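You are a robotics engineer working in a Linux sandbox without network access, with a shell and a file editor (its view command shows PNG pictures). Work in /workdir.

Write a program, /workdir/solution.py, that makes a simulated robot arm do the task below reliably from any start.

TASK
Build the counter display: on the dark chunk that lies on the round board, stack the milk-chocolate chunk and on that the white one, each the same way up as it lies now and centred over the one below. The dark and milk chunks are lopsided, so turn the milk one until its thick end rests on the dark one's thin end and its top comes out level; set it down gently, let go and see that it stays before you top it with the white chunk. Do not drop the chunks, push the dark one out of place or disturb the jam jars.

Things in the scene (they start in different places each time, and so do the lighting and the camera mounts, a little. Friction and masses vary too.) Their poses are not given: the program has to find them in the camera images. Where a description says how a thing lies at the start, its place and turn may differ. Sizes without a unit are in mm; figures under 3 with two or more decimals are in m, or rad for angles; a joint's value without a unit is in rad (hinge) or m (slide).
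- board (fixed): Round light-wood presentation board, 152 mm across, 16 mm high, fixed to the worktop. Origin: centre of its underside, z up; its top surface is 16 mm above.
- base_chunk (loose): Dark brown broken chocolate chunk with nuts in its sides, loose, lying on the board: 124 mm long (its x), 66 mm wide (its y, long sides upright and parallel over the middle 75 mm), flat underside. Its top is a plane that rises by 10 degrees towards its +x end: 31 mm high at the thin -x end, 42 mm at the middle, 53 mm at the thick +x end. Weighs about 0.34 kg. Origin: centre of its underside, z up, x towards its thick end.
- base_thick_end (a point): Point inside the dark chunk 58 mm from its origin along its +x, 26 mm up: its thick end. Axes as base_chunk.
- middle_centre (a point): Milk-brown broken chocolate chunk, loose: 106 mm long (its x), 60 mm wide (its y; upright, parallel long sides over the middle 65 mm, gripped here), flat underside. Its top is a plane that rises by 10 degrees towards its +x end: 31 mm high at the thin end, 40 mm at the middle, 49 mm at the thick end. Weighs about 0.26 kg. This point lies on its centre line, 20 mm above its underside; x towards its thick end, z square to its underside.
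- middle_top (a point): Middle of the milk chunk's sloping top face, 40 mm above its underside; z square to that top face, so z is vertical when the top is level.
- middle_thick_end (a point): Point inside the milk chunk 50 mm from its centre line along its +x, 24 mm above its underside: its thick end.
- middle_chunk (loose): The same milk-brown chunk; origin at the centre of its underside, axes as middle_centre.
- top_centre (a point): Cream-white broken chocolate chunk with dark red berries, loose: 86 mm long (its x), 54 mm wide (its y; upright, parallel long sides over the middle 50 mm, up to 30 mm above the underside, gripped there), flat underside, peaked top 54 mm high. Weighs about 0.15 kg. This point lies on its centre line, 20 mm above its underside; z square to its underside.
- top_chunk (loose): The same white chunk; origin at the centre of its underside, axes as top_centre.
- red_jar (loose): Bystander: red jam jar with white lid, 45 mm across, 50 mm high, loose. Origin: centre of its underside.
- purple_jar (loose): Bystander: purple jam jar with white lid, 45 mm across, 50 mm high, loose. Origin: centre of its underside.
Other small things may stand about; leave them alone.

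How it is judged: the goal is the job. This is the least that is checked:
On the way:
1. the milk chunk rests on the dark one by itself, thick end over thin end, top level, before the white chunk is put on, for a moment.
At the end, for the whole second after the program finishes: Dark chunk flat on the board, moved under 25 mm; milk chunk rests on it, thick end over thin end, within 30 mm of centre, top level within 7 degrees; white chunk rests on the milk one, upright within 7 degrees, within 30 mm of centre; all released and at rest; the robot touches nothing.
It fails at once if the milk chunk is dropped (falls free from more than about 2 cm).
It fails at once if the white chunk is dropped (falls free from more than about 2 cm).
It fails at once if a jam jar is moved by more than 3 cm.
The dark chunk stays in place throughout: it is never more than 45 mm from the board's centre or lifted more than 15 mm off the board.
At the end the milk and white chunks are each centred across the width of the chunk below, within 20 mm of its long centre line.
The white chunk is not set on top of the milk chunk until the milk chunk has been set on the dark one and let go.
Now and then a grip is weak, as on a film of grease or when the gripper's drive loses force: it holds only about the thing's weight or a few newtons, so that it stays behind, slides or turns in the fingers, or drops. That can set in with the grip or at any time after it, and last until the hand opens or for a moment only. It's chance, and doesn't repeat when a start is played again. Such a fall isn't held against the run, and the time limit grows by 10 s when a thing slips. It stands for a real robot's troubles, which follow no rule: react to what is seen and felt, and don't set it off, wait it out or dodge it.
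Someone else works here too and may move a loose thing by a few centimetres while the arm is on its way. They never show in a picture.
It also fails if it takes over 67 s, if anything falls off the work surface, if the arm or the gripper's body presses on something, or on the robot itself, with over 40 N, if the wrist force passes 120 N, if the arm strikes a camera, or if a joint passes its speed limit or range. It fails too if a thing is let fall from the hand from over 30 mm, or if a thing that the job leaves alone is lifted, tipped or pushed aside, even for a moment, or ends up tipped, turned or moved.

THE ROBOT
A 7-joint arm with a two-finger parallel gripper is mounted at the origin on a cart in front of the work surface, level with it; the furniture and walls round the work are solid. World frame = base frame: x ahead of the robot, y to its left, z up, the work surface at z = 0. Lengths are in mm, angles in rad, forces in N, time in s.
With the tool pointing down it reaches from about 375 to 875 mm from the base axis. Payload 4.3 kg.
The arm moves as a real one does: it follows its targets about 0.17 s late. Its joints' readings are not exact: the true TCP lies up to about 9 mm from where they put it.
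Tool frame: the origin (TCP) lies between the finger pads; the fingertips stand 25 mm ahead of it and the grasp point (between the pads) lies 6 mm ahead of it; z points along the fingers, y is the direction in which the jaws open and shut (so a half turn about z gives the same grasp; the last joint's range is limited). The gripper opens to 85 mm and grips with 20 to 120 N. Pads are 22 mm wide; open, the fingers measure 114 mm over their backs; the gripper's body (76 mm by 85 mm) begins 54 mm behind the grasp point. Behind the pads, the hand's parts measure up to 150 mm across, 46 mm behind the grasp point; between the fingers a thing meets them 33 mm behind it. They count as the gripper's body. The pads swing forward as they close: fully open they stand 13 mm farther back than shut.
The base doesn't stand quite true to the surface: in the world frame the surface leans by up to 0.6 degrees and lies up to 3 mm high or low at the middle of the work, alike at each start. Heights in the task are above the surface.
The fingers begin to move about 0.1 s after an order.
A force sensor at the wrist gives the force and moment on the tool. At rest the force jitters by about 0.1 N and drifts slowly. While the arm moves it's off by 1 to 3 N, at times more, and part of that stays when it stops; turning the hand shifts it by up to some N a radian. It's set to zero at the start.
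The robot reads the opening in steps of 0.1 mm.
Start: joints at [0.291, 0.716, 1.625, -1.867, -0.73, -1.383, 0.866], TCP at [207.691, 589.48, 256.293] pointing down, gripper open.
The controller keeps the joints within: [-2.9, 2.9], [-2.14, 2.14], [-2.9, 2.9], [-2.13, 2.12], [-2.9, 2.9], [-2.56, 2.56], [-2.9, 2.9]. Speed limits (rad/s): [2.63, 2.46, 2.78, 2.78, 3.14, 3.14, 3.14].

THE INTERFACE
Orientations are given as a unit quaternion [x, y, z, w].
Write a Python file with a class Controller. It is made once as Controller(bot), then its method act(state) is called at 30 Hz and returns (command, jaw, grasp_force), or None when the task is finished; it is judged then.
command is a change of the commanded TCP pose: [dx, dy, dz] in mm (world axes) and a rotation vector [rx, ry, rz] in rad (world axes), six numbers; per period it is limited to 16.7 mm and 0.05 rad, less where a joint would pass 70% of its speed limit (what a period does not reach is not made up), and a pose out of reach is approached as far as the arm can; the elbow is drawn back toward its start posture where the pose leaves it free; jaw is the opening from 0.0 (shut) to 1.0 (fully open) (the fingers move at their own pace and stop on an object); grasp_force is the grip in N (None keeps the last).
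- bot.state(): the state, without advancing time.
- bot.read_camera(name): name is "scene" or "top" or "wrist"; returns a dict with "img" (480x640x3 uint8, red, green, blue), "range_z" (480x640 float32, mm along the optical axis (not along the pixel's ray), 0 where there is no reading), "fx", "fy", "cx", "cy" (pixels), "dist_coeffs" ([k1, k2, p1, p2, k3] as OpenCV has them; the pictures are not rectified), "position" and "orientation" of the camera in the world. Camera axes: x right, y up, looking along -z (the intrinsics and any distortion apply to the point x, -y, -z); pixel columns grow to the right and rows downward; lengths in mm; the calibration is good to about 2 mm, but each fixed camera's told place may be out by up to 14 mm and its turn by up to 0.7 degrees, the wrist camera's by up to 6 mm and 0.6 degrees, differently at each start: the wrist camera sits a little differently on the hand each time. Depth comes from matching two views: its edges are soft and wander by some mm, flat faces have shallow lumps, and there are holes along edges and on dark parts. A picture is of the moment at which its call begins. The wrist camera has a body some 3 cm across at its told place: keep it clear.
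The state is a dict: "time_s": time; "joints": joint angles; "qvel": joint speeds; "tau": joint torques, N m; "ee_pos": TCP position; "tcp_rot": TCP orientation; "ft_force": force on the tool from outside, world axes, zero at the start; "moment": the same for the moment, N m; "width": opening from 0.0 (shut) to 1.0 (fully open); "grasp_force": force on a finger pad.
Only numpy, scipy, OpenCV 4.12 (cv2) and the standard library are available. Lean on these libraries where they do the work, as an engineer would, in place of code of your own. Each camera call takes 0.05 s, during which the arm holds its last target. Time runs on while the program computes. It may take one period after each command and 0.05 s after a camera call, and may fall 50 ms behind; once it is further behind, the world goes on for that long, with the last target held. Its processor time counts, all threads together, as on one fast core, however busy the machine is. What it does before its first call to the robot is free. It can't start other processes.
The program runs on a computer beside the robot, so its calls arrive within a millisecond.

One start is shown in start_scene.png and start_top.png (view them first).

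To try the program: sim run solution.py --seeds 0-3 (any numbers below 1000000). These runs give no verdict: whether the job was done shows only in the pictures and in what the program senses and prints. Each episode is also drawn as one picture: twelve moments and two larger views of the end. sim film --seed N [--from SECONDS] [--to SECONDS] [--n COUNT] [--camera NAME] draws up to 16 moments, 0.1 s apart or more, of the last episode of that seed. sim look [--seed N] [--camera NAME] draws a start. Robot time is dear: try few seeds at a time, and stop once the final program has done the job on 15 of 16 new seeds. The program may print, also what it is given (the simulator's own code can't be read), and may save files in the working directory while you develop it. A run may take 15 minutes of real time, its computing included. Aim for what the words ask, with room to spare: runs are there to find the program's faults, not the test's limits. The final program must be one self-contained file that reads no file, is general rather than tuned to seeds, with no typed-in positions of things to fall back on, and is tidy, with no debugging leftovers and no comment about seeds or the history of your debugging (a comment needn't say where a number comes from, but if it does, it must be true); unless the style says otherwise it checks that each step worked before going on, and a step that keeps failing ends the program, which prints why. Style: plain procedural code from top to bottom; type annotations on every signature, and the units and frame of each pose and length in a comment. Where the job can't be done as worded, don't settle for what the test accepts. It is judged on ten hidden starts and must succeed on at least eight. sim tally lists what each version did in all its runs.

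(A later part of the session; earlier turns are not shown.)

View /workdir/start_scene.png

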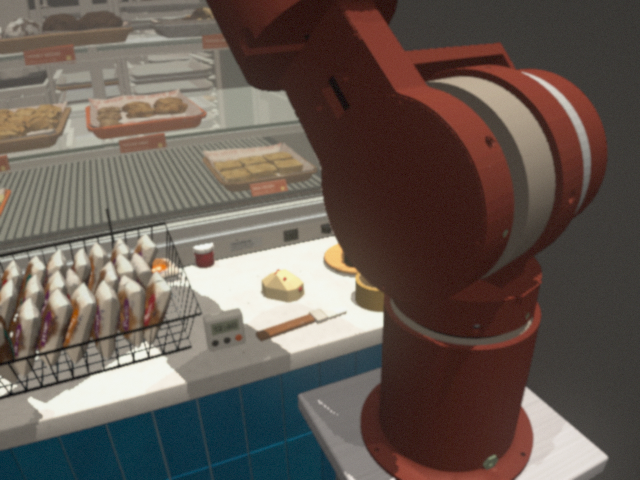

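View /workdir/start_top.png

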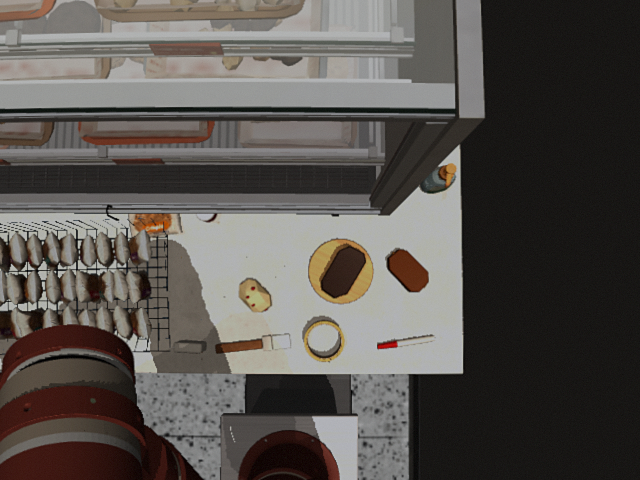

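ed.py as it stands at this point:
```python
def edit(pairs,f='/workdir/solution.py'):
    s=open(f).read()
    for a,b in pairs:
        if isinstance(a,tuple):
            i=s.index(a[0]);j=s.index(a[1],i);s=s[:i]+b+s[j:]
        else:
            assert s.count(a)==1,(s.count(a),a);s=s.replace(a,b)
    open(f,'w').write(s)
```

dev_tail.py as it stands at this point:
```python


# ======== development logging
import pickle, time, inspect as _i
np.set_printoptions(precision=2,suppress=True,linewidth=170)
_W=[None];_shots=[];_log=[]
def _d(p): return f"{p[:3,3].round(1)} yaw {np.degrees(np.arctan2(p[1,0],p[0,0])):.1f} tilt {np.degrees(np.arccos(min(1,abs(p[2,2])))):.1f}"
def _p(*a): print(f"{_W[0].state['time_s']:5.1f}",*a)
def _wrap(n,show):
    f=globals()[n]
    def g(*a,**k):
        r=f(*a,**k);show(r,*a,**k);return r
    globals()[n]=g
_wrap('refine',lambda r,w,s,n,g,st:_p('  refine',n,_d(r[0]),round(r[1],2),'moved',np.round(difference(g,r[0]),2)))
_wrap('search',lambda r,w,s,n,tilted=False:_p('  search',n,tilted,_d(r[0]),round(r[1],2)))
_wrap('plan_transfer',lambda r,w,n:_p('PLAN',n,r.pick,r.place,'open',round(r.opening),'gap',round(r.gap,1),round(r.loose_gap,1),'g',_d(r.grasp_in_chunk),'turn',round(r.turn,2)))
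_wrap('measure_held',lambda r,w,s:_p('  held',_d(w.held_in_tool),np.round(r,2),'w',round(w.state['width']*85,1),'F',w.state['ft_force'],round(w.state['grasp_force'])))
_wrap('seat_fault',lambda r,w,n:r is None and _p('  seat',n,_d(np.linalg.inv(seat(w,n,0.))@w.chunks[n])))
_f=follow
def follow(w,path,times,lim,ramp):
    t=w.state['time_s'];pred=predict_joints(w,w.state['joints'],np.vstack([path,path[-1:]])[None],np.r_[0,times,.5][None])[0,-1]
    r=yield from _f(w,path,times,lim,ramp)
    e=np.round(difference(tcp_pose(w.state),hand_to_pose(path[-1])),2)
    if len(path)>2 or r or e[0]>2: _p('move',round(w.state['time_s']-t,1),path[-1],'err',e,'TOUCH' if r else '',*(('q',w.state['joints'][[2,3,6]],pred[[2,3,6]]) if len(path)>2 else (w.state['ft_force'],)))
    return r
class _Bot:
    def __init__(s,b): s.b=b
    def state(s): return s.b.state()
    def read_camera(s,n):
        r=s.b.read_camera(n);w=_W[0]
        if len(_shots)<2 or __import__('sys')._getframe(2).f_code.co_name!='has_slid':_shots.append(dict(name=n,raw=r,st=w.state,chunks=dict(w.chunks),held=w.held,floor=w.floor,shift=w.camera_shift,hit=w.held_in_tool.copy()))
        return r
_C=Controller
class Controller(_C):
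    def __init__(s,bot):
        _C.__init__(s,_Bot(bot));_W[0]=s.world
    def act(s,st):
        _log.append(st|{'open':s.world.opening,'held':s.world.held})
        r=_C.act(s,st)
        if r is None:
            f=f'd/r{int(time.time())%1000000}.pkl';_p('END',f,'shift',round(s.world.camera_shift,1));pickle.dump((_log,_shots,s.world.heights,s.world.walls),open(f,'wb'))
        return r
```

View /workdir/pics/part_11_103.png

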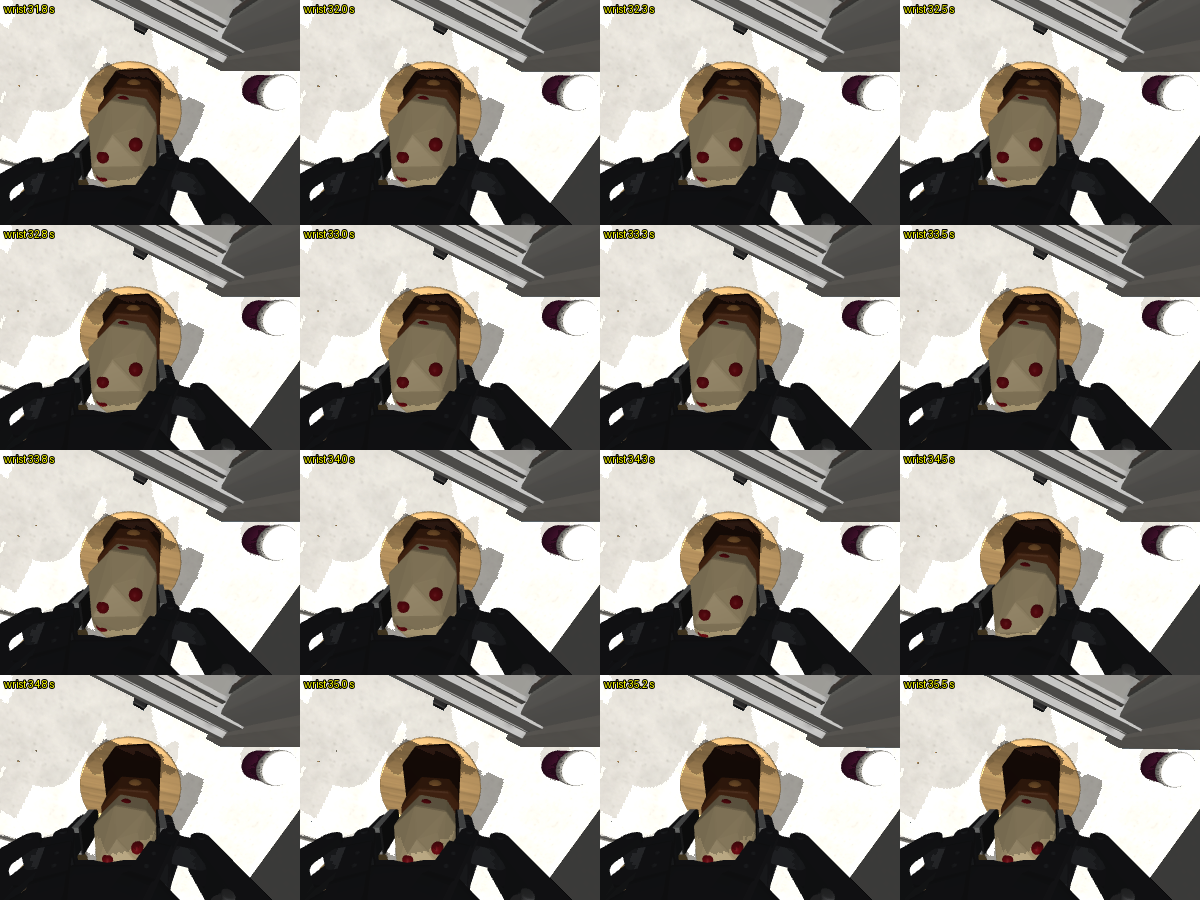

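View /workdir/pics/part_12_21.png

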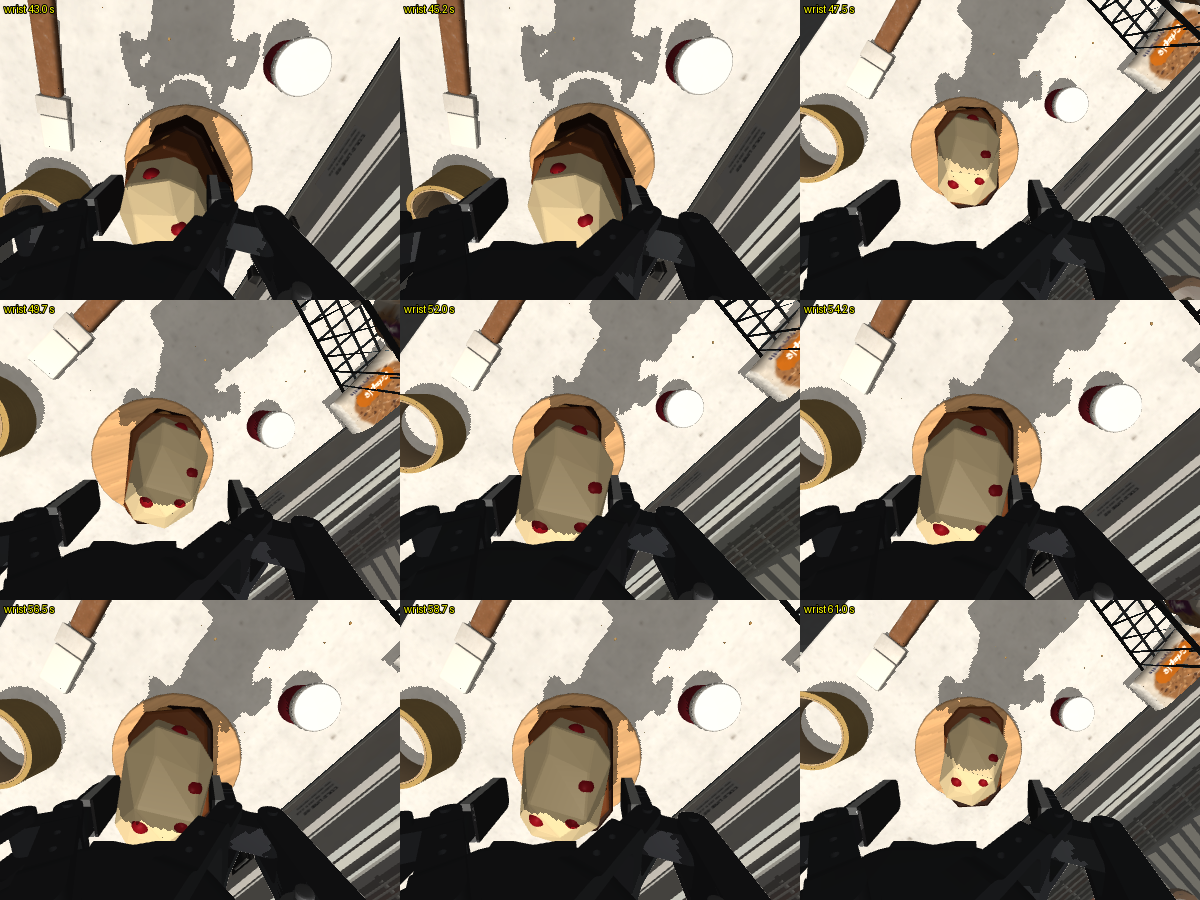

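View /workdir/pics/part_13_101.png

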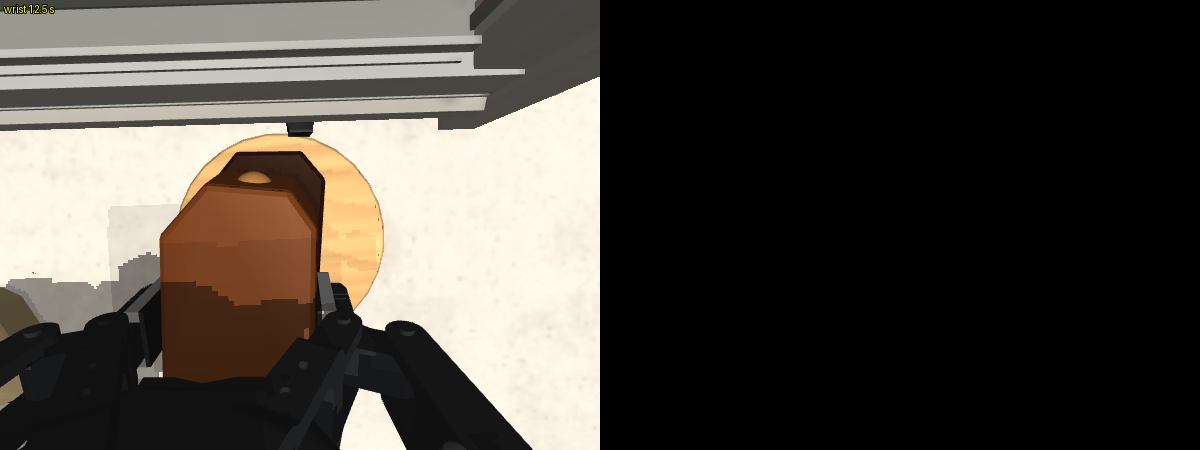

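```bash
cd /workdir && python3 - <<'EOF'
from ed import edit
edit([("        r=_C.act(s,st)\n","        r=_C.act(s,st) if st['time_s']<_STOP else None\n")],'dev_tail.py')
EOF
cat > dev.sh <<'EOF'
(cat solution.py; echo "_STOP=${2:-66}"; cat dev_tail.py) > dev.py; sim run dev.py --seeds $1 > out.txt; grep -v "search\|refine\|  *[0-9.]* move.*\]$\|drawn\|printed:" out.txt | cut -c1-200
EOF
sh dev.sh 101 13 | tail -3; sh dev.sh 103 37 | tail -6; cat tr.py shots.py
```

```text
     10.5   held [ 3.3  1.  31.8] yaw 180.0 tilt 0.1 [1.55 0.  ] w 59.3 F [-0.92 -1.27 -1.99] 33
     13.0 END d/r217812.pkl shift -1.0
1 run
     24.2 PLAN white [ 380.23 -228.33   26.99   -1.1     0.      0.  ] [ 503.02 -152.78  124.98    0.41    0.     -0.  ] open 72 gap 13.3 13.3 g [ 0.  0. 32.] yaw 0.0 tilt 0.0 turn 3.14
     28.1   held [-0.1 -0.7 31.5] yaw 0.0 tilt 0.4 [0.73 0.01] w 53.1 F [-1.45 -0.34 -1.12] 32
     30.4   held [ 0.  -0.  31.5] yaw 0.0 tilt 0.2 [0.06 0.  ] w 53.1 F [-0.52 -0.61 -1.03] 32
    the white chunk is sliding; catching it
     37.0 END d/r217862.pkl shift -4.3
1 run
import pickle,sys,numpy as np
np.set_printoptions(precision=1,suppress=True,linewidth=170)
log=pickle.load(open(sys.argv[1],'rb'))[0]
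for s in log:
    if float(sys.argv[2])<=s['time_s']<=float(sys.argv[3]): print(f"{s['time_s']:.2f}",s['ee_pos'],s['ft_force'],np.round(s['moment']*100),f"w {s['width']*85:.1f} g {s['grasp_force']:.1f} qv {abs(s['qvel']).max():.3f}",s['open'],s['held'])
from off import *
log,shots,H,Wl=pickle.load(open(__import__('sys').argv[1],'rb'));ims=[]
for i,s in enumerate(shots):
    if s['name']!='wrist' or i==0: continue
    im=np.clip(s['raw']['img'][...,::-1]*1.3,0,255).astype(np.uint8).copy();b=Bot();b.d={'wrist':s['raw']};w=S.World(b,s['st'],s['st']['joints']);w.camera_shift=s['shift'];sh=S.take_shot(w,'wrist')
    for n,p in (shots[i+1]['chunks'] if i+1<len(shots) else s['chunks']).items():
        c=S.transform(np.linalg.inv(sh.camera)@p,S.SHAPES[n].corners[8:])
        if (c[:,2]>20).all():
            for u,v in S.project(sh,c)*2:
                if abs(u)<2000 and abs(v)<2000:cv2.circle(im,(int(u),int(v)),3,{'dark':(255,0,0),'milk':(0,255,0),'white':(255,0,255)}[n],-1)
    cv2.putText(im,f"{i} {s['st']['time_s']:.1f}",(5,470),0,1,(0,255,255),2);ims.append(cv2.resize(im,(480,360)))
ims=ims[:16];ims+=[ims[0]*0]*(-len(ims)%4);cv2.imwrite('m.png',np.vstack([np.hstack(ims[i:i+4]) for i in range(0,len(ims),4)]))
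```

```bash
cd /workdir && tail -22 out.txt | cut -c1-150; sed -i 's/np.set_printoptions(precision=1/np.set_printoptions(precision=2/' tr.py; python3 tr.py d/r217862.pkl 32.8 36.2 | cut -c1-150; cat off.py; cp out.txt out103.txt; sh dev.sh 101 14 | tail -3
```

```text
     22.6 PLAN white [ 376.18 -222.57   25.21   -1.48    0.      0.  ] [ 510.36 -149.58  124.99   -2.73    0.     -0.  ] open 72 gap 9.8 9.8 g [ 8.  0
     24.2 move 1.7 [ 406.9  -185.53  163.21   -1.8     0.      0.  ] err [0.7 0. ]  q [ 0.12 -2.09  1.56] [ 0.16 -2.1   1.57]
     24.2   refine white [ 385.7 -232.6   -4.9] yaw 121.2 tilt 0.3 0.66 moved [9.25 0.45]
     24.2   search white False [ 380.2 -228.3   -5. ] yaw -63.0 tilt 0.0 0.92
     24.2 PLAN white [ 380.23 -228.33   26.99   -1.1     0.      0.  ] [ 503.02 -152.78  124.98    0.41    0.     -0.  ] open 72 gap 13.3 13.3 g [ 0. 
     25.7 move 1.5 [ 380.23 -228.33   88.99   -1.1     0.      0.  ] err [1.6  0.01]  q [ 0.03 -2.12  0.71] [ 0.04 -2.12  0.71]
     25.7   refine white [ 379.9 -227.9   -4.9] yaw -62.9 tilt 0.1 0.9 moved [0.54 0.  ]
     28.1   refine white [ 381.1 -228.3   14.7] yaw -63.1 tilt 0.3 0.69 moved [0.69 0.01]
     28.1   held [-0.1 -0.7 31.5] yaw 0.0 tilt 0.4 [0.73 0.01] w 53.1 F [-1.45 -0.34 -1.12] 32
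     30.4 move 2.3 [ 502.89 -152.84  146.48    0.41    0.01   -0.01] err [0.83 0.  ]  q [ 0.31 -1.96 -0.41] [ 0.33 -1.97 -0.41]
     30.4   refine white [ 503.9 -152.8  115.2] yaw 23.6 tilt 0.2 0.69 moved [0.1 0. ]
     30.4   held [ 0.  -0.  31.5] yaw 0.0 tilt 0.2 [0.06 0.  ] w 53.1 F [-0.52 -0.61 -1.03] 32
     30.4   refine milk [ 511.3 -147.6   52.8] yaw -156.5 tilt 10.1 0.04 moved [3.02 0.  ]
     30.4   refine dark [ 508.5 -151.4   11.2] yaw 24.2 tilt 0.0 0.01 moved [2.29 0.  ]
     33.6 move 1.8 [ 504.82 -150.66  117.75    0.41    0.     -0.  ] err [6.27 0.  ] TOUCH [-2.09  1.1  17.2 ]
     36.0   refine white [ 485.9 -159.7   88.5] yaw 22.5 tilt 0.1 0.37 moved [20.98  0.02]
     36.1   refine white [ 481.3 -161.5   87.7] yaw 22.0 tilt 0.2 0.37 moved [5.01 0.01]
    the white chunk is sliding; catching it
     37.0 move 0.6 [ 504.53 -151.81  118.8     0.41    0.     -0.01] err [6.01 0.01] TOUCH [-3.67  2.05 31.08]
     37.0 END d/r217862.pkl shift -4.3
seed 103 drawn, picture: /workdir/pics/film_34_103.png
1 run
32.82 [ 504.66 -150.94  126.54] [-0.3  -0.11 -1.46] [-0.  4. -1.] w 53.1 g 31.7 qv 0.016 0 white
32.85 [ 504.55 -150.91  126.26] [-0.33 -0.3  -1.54] [-1.  3. -2.] w 53.1 g 31.7 qv 0.013 0 white
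32.88 [ 504.51 -150.9   126.04] [-0.23 -0.35 -1.66] [-1.  3. -3.] w 53.1 g 31.7 qv 0.011 0 white
32.92 [ 504.51 -150.91  125.85] [-0.13 -0.33 -1.61] [-1.  4. -2.] w 53.1 g 31.7 qv 0.010 0 white
32.95 [ 504.56 -150.92  125.72] [-0.2  -0.29 -1.51] [-1.  3. -2.] w 53.1 g 31.7 qv 0.010 0 white
32.98 [ 504.61 -150.94  125.6 ] [-0.26 -0.34 -1.25] [-1.  4. -2.] w 53.1 g 31.7 qv 0.010 0 white
33.02 [ 504.67 -150.97  125.5 ] [-0.26 -0.35 -1.55] [-2.  3. -2.] w 53.1 g 31.7 qv 0.010 0 white
33.05 [ 504.74 -150.99  125.41] [-0.45 -0.45 -1.3 ] [-2.  3. -1.] w 53.1 g 31.7 qv 0.008 0 white
33.08 [ 504.8  -151.01  125.32] [-0.44 -0.43 -1.27] [-1.  4. -1.] w 53.1 g 31.7 qv 0.010 0 white
33.12 [ 504.86 -151.04  125.24] [-0.32 -0.49 -1.43] [-1.  3. -2.] w 53.1 g 31.7 qv 0.010 0 white
33.15 [ 504.93 -151.06  125.15] [-0.44 -0.41 -1.28] [-1.  3. -2.] w 53.1 g 31.7 qv 0.010 0 white
33.18 [ 504.99 -151.08  125.05] [-0.23 -0.45 -1.25] [-1.  2. -1.] w 53.1 g 31.7 qv 0.009 0 white
33.22 [ 505.04 -151.1   124.95] [-0.45 -0.36 -1.2 ] [-1.  2. -2.] w 53.1 g 31.7 qv 0.009 0 white
33.25 [ 505.09 -151.13  124.84] [-0.45 -0.36 -1.48] [-1.  3. -1.] w 53.1 g 31.7 qv 0.009 0 white
33.28 [ 505.08 -151.13  124.69] [-0.23 -0.35 -1.39] [-2.  2. -2.] w 53.1 g 31.7 qv 0.011 0 white
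33.32 [ 504.99 -151.12  124.52] [-0.31 -0.25 -1.26] [-1.  2. -2.] w 53.1 g 31.7 qv 0.010 0 white
33.35 [ 504.84 -151.09  124.32] [-0.38 -0.23 -1.32] [-1.  3. -2.] w 53.1 g 31.7 qv 0.009 0 white
33.38 [ 504.7  -151.07  124.12] [-0.72 -0.04  1.61] [ 6. 13. -1.] w 53.1 g 32.1 qv 0.009 0 white
33.42 [ 504.64 -151.09  124.  ] [-0.97 -0.2  16.21] [27. 29.  0.] w 53.2 g 33.7 qv 0.007 0 white
33.45 [ 504.65 -151.14  123.96] [-2.59  1.58 25.01] [79. 69.  2.] w 53.2 g 34.7 qv 0.006 0 white
33.48 [ 504.64 -151.2   123.96] [-3.13  1.89 24.05] [83. 79.  2.] w 53.2 g 34.7 qv 0.005 0 white
33.52 [ 504.62 -151.25  123.96] [-2.98  1.75 22.19] [77. 74.  2.] w 53.2 g 34.4 qv 0.005 0 white
33.55 [ 504.59 -151.32  123.97] [-2.57  1.49 19.79] [69. 65.  1.] w 53.2 g 34.1 qv 0.007 0 white
33.58 [ 504.54 -151.41  123.97] [-2.09  1.1  17.2 ] [59. 55.  1.] w 53.2 g 33.8 qv 0.007 0 white
33.62 [ 504.49 -151.51  123.97] [-1.96  0.9  14.67] [51. 48.  1.] w 53.2 g 33.5 qv 0.006 52.08960187353629 None
33.65 [ 504.44 -151.59  123.97] [-1.7   0.66 12.35] [44. 43. -0.] w 53.1 g 33.3 qv 0.005 52.16960187353629 None
33.68 [ 504.41 -151.66  123.96] [-1.57  0.48 10.6 ] [39. 40. -1.] w 53.1 g 33.1 qv 0.002 52.249601873536285 None
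33.72 [ 504.39 -151.7   123.96] [-1.5   0.5   9.68] [36. 37. -1.] w 53.1 g 33.0 qv 0.003 52.329601873536284 None
33.75 [ 504.38 -151.72  123.96] [-1.4   0.47  9.31] [34. 37. -1.] w 53.1 g 32.9 qv 0.001 52.40960187353628 None
33.78 [ 504.38 -151.72  123.96] [-1.35  0.53  9.21] [34. 36. -1.] w 53.1 g 32.9 qv 0.001 52.48960187353628 None
33.82 [ 504.38 -151.73  123.96] [-1.34  0.57  9.33] [34. 36. -0.] w 53.1 g 32.9 qv 0.001 52.56960187353628 None
33.85 [ 504.38 -151.72  123.96] [-1.4   0.58  9.21] [35. 35. -0.] w 53.1 g 32.9 qv 0.001 52.64960187353628 None
33.88 [ 504.38 -151.73  123.96] [-1.45  0.69  9.24] [35. 37. -0.] w 53.1 g 32.9 qv 0.001 52.729601873536275 None
33.92 [ 504.38 -151.73  123.96] [-1.27  0.56  9.21] [35. 36. -1.] w 53.1 g 32.9 qv 0.001 52.80960187353627 None
33.95 [ 504.37 -151.73  123.96] [-1.41  0.66  9.25] [35. 36. -1.] w 53.1 g 32.9 qv 0.001 52.88960187353627 None
33.98 [ 504.38 -151.73  123.96] [-1.39  0.66  9.2 ] [35. 37. -1.] w 53.1 g 32.9 qv 0.001 52.96960187353627 None
34.02 [ 504.38 -151.73  123.96] [-1.38  0.7   9.22] [35. 36. -1.] w 53.1 g 32.9 qv 0.001 53.04960187353627 None
34.05 [ 504.38 -151.73  123.96] [-1.42  0.61  9.24] [35. 37. -1.] w 53.1 g 32.9 qv 0.001 53.12960187353627 None
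34.08 [ 504.38 -151.72  123.96] [-1.36  0.66  9.26] [35. 36.  1.] w 53.1 g 32.9 qv 0.001 53.209601873536265 None
34.12 [ 504.38 -151.73  123.96] [-1.26  0.6   8.42] [32. 34. -0.] w 53.2 g 31.6 qv 0.001 53.28960187353626 None
34.15 [ 504.37 -151.72  123.95] [-0.93  0.4   5.99] [23. 26. -1.] w 53.2 g 28.2 qv 0.001 53.36960187353626 None
34.18 [ 504.37 -151.73  123.95] [-0.79  0.15  3.46] [15. 19. -1.] w 53.3 g 24.6 qv 0.001 53.44960187353626 None
34.22 [ 504.37 -151.72  123.94] [-0.6  -0.21  1.55] [ 6. 14. -2.] w 53.3 g 21.1 qv 0.001 53.48974710323659 None
34.25 [ 504.36 -151.73  123.94] [-0.51 -0.53  0.27] [-3.  9. -1.] w 53.5 g 17.8 qv 0.002 53.520508983522625 None
34.28 [ 504.36 -151.72  123.94] [-0.35 -0.47 -0.38] [-3.  5. -2.] w 53.5 g 14.6 qv 0.001 53.548312128320305 None
34.32 [ 504.36 -151.72  123.94] [-0.4  -0.44 -0.6 ] [-3.  5. -1.] w 53.5 g 12.9 qv 0.000 53.57329343382142 None
34.35 [ 504.37 -151.72  123.94] [-0.27 -0.36 -0.72] [-2.  3. -2.] w 53.6 g 11.7 qv 0.001 53.5967922909185 None
34.38 [ 504.29 -151.71  123.91] [-0.29 -0.29 -0.68] [-3.  3. -1.] w 53.6 g 10.7 qv 0.006 53.619230012115686 None
34.42 [ 504.15 -151.68  123.85] [-0.38 -0.26 -0.47] [-2.  4. -2.] w 53.6 g 9.8 qv 0.008 53.64076502249512 None
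34.45 [ 503.99 -151.64  123.79] [-0.23 -0.39 -0.21] [-2.  5. -1.] w 53.6 g 9.0 qv 0.007 53.661513963423026 None
34.48 [ 503.87 -151.61  123.74] [-0.28 -0.46  0.6 ] [-3.  5. -2.] w 53.6 g 8.3 qv 0.004 53.68154555330858 None
34.52 [ 503.8  -151.6   123.71] [-0.31 -0.83  1.49] [-5.  5. -0.] w 53.6 g 7.6 qv 0.002 53.70002720215193 None
34.55 [ 503.77 -151.59  123.71] [-0.33 -0.8   1.38] [-6.  4. -1.] w 53.7 g 6.9 qv 0.001 53.71701028458648 None
34.58 [ 503.77 -151.59  123.71] [-0.29 -0.62  0.9 ] [-5.  3. -1.] w 53.7 g 6.2 qv 0.001 53.7324027675252 None
34.62 [ 503.77 -151.59  123.7 ] [-0.21 -0.57  0.49] [-3.  2. -2.] w 53.7 g 5.6 qv 0.001 53.74627309459121 None
34.65 [ 503.78 -151.59  123.72] [-0.38 -0.37 -0.72] [-2.  4. -1.] w 53.7 g 5.1 qv 0.002 53.75878418780723 None
34.68 [ 503.8  -151.6   123.79] [-0.29 -0.39 -1.21] [-1.  3. -2.] w 53.7 g 4.6 qv 0.005 53.77002882139151 None
34.72 [ 503.84 -151.62  123.88] [-0.33 -0.19 -1.14] [-2.  3. -1.] w 53.7 g 4.2 qv 0.007 53.78020204394605 None
34.75 [ 503.89 -151.65  124.  ] [-0.38 -0.27 -1.29] [-1.  3. -2.] w 53.7 g 3.8 qv 0.008 53.789473597648076 None
34.78 [ 503.95 -151.67  124.14] [-0.4  -0.44 -1.1 ] [-1.  3. -2.] w 53.7 g 3.5 qv 0.007 53.797957927047726 None
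34.82 [ 504.01 -151.7   124.27] [-0.23 -0.52 -0.98] [-1.  4. -2.] w 53.7 g 3.2 qv 0.008 53.80575090171473 None
34.85 [ 504.06 -151.73  124.4 ] [-0.3  -0.36 -1.13] [-2.  3. -2.] w 53.7 g 3.0 qv 0.008 53.81293645191952 None
34.88 [ 504.11 -151.75  124.51] [-0.35 -0.42 -1.11] [-2.  3. -2.] w 53.7 g 2.8 qv 0.005 53.81959081160446 None
34.92 [ 504.14 -151.76  124.6 ] [-0.29 -0.51 -1.22] [-1.  2. -1.] w 53.7 g 2.6 qv 0.005 53.825956228791256 None
34.95 [ 504.17 -151.78  124.67] [-0.24 -0.4  -1.25] [-1.  2. -1.] w 53.9 g 2.4 qv 0.004 53.83206177956392 None
34.98 [ 504.19 -151.79  124.72] [-0.2  -0.48 -1.29] [-1.  2. -1.] w 53.9 g 2.2 qv 0.002 53.83793358921802 None
35.02 [ 504.2  -151.8   124.74] [-0.25 -0.43 -1.34] [-1.  3. -1.] w 53.9 g 2.1 qv 0.001 53.843594273478715 None
35.05 [ 504.21 -151.8   124.75] [-0.31 -0.35 -1.4 ] [-2.  2. -1.] w 53.9 g 2.0 qv 0.001 53.849058631327146 None
35.08 [ 504.21 -151.79  124.75] [-0.27 -0.38 -1.29] [-1.  3. -1.] w 53.9 g 1.8 qv 0.000 53.85433874830587 None
35.12 [ 504.2  -151.8   124.75] [-0.22 -0.34 -1.31] [-1.  2. -2.] w 53.9 g 1.7 qv 0.001 53.85944590924353 None
35.15 [ 504.21 -151.8   124.75] [-0.37 -0.37 -1.34] [-1.  3. -2.] w 53.9 g 1.6 qv 0.001 53.864884856963506 None
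35.18 [ 504.21 -151.8   124.75] [-0.26 -0.33 -1.18] [-1.  3. -2.] w 53.9 g 1.5 qv 0.001 53.87063533896932 None
35.22 [ 504.21 -151.8   124.75] [-0.32 -0.38 -1.31] [-2.  2. -1.] w 53.9 g 1.4 qv 0.001 53.87667758975448 None
35.25 [ 504.2  -151.8   124.75] [-0.39 -0.36 -1.28] [-1.  3. -2.] w 53.9 g 1.3 qv 0.001 53.88299568757679 None
35.28 [ 504.2  -151.8   124.75] [-0.34 -0.26 -1.23] [-2.  3. -2.] w 53.9 g 1.2 qv 0.001 53.88955655390987 None
35.32 [ 504.21 -151.79  124.75] [-0.35 -0.39 -1.3 ] [-1.  2. -2.] w 53.9 g 1.1 qv 0.001 53.896327777651514 None
35.35 [ 504.2  -151.8   124.75] [-0.23 -0.4  -1.33] [-1.  3. -2.] w 53.9 g 1.0 qv 0.001 53.90327822365697 None
35.38 [ 504.2  -151.79  124.75] [-0.3  -0.37 -1.28] [-1.  3. -1.] w 53.9 g 0.7 qv 0.001 53.910478223656966 None
35.42 [ 504.21 -151.8   124.76] [-0.39 -0.43 -0.23] [-3.  3. -2.] w 53.9 g 0.0 qv 0.001 53.910478223656966 None
35.45 [ 504.21 -151.8   124.76] [-0.34 -0.42 -0.2 ] [-1.  2. -2.] w 53.9 g 0.0 qv 0.002 53.910478223656966 None
35.48 [ 504.21 -151.8   124.76] [-0.36 -0.32 -0.13] [-0.  2. -2.] w 53.9 g 0.0 qv 0.001 53.910478223656966 None
35.52 [ 504.21 -151.8   124.76] [-0.36 -0.37 -0.29] [-2.  2. -2.] w 53.9 g 0.0 qv 0.001 53.910478223656966 None
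35.55 [ 504.25 -151.8   124.76] [-0.38 -0.36 -0.32] [-1.  4. -2.] w 53.9 g 0.0 qv 0.010 53.910478223656966 None
35.58 [ 504.37 -151.79  124.76] [-0.35 -0.26 -0.26] [-0.  2. -2.] w 53.9 g 0.0 qv 0.011 53.910478223656966 None
35.62 [ 504.47 -151.79  124.76] [-0.37 -0.27 -0.24] [-1.  2. -2.] w 53.9 g 0.0 qv 0.006 53.910478223656966 None
35.65 [ 504.51 -151.78  124.76] [-0.28 -0.32 -0.16] [-1.  2. -2.] w 53.9 g 0.0 qv 0.001 53.910478223656966 None
35.68 [ 504.51 -151.79  124.76] [-0.33 -0.34 -0.25] [-0.  2. -2.] w 53.9 g 0.0 qv 0.001 53.910478223656966 None
35.72 [ 504.51 -151.79  124.76] [-0.31 -0.41 -0.16] [-1.  2. -1.] w 53.9 g 0.0 qv 0.001 53.910478223656966 None
35.75 [ 504.51 -151.78  124.76] [-0.34 -0.32 -0.19] [-1.  3. -2.] w 53.9 g 0.0 qv 0.001 53.910478223656966 None
35.78 [ 504.51 -151.79  124.76] [-0.38 -0.32 -0.19] [-2.  2. -1.] w 53.9 g 0.0 qv 0.000 53.910478223656966 None
35.82 [ 504.51 -151.79  124.76] [-0.29 -0.34 -0.32] [-1.  2. -2.] w 53.9 g 0.0 qv 0.001 53.910478223656966 None
35.85 [ 504.51 -151.78  124.76] [-0.29 -0.35 -0.14] [-1.  3. -2.] w 53.9 g 0.0 qv 0.001 53.910478223656966 None
35.88 [ 504.51 -151.78  124.76] [-0.26 -0.39 -0.22] [-1.  3. -1.] w 53.9 g 0.0 qv 0.001 53.910478223656966 None
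35.92 [ 504.51 -151.78  124.76] [-0.29 -0.35 -0.2 ] [-1.  3. -1.] w 53.9 g 0.0 qv 0.001 53.910478223656966 None
35.95 [ 504.51 -151.79  124.76] [-0.33 -0.29 -0.18] [-1.  2. -1.] w 53.9 g 0.0 qv 0.001 53.910478223656966 None
35.98 [ 504.51 -151.78  124.76] [-0.38 -0.34 -0.28] [-1.  3. -2.] w 53.9 g 0.0 qv 0.001 53.910478223656966 None
36.02 [ 504.51 -151.78  124.76] [-0.27 -0.35 -0.23] [-1.  3. -2.] w 53.9 g 0.0 qv 0.001 53.910478223656966 None
36.05 [ 504.51 -151.78  124.76] [-0.25 -0.3  -0.14] [-1.  3. -1.] w 53.9 g 0.0 qv 0.001 53.910478223656966 None
36.13 [ 504.51 -151.79  124.76] [-0.35 -0.4  -0.18] [-1.  2. -2.] w 53.9 g 0.0 qv 0.001 53.92547822365697 None
import pickle,time,numpy as np,cv2
import solution as S
from u import cm
np.set_printoptions(precision=2,suppress=True,linewidth=170)
class Bot:
    def read_camera(s,n): return s.d[n]
def desc(p): return f"{p[:3,3].round(1)} yaw {np.degrees(np.arctan2(p[1,0],p[0,0])):.1f} tilt {np.degrees(np.arccos(min(1,p[2,2]))):.1f}"
def T(f,*a):
    t=time.process_time();r=f(*a);print(f'   [{f.__name__} {time.process_time()-t:.3f}]');return r
if __name__=='__main__':
  import glob
  for f,first in(('p1',pickle.load(open(glob.glob('d/p0*')[0],'rb'))),('p2',None)):
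    log,sh=pickle.load(open(f'd/{f}.pkl','rb'));first=first or sh[0]
    b=Bot();b.d=first;w=S.World(b,first['st'],first['st']['joints'])
    T(S.take_shot,w,'wrist');a=T(S.levelled_top_shot,w)
    for n in S.SHAPES:
        p,sc=T(S.search,w,a,n);w.chunks[n]=p;print(n,desc(p),sc)
    T(S.map_from_above,w,a,np.zeros(3))
    D=T(S.clearance_field,w,())
    ims=[cm(np.where(w.walls,200,w.heights),0,200),cm(D[3],-20,60),cm(D[-1],-20,100)]
    print(T(S.plan_view,w,'dark',None))
    for n in('milk','white'): p=T(S.plan_transfer,w,n);print(p.pick,p.place,p.opening,p.clearance,p.grasp_in_chunk[:3,3])
    print(T(S.plan_route,w,S.plan_view(w,'dark',None),330)[1].sum())
    for i,s in enumerate(sh[:8] if f=='p1' else sh[1:4]):
        b.d=s;w.state=s['st'];shot=S.look_around(w)
        for n in S.SHAPES:
            p,sc=S.refine(w,shot,n,w.chunks[n],S.KEEP_TILT);q,s2=S.search(w,shot,n);r,s3=S.refine(w,shot,n,p,S.FREE)
            if sc or s2: print(i,n,desc(p),round(sc,2),'|',desc(q),round(s2,2),'|',desc(r),round(s3,2))
            if sc>.5:w.chunks[n]=p
        S.map_from_wrist(w,shot)
    ims.append(cm(np.where(w.walls,200,w.heights),0,200))
    ims=[cv2.resize(i[::-1,::-1],None,fx=3,fy=3,interpolation=0) for i in ims]
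    cv2.imwrite(f+'.png',np.vstack([np.hstack(ims[:2]),np.hstack(ims[2:])]))
    the dark chunk is no longer where it was
     14.0 END d/r217888.pkl shift -0.9
1 run
```

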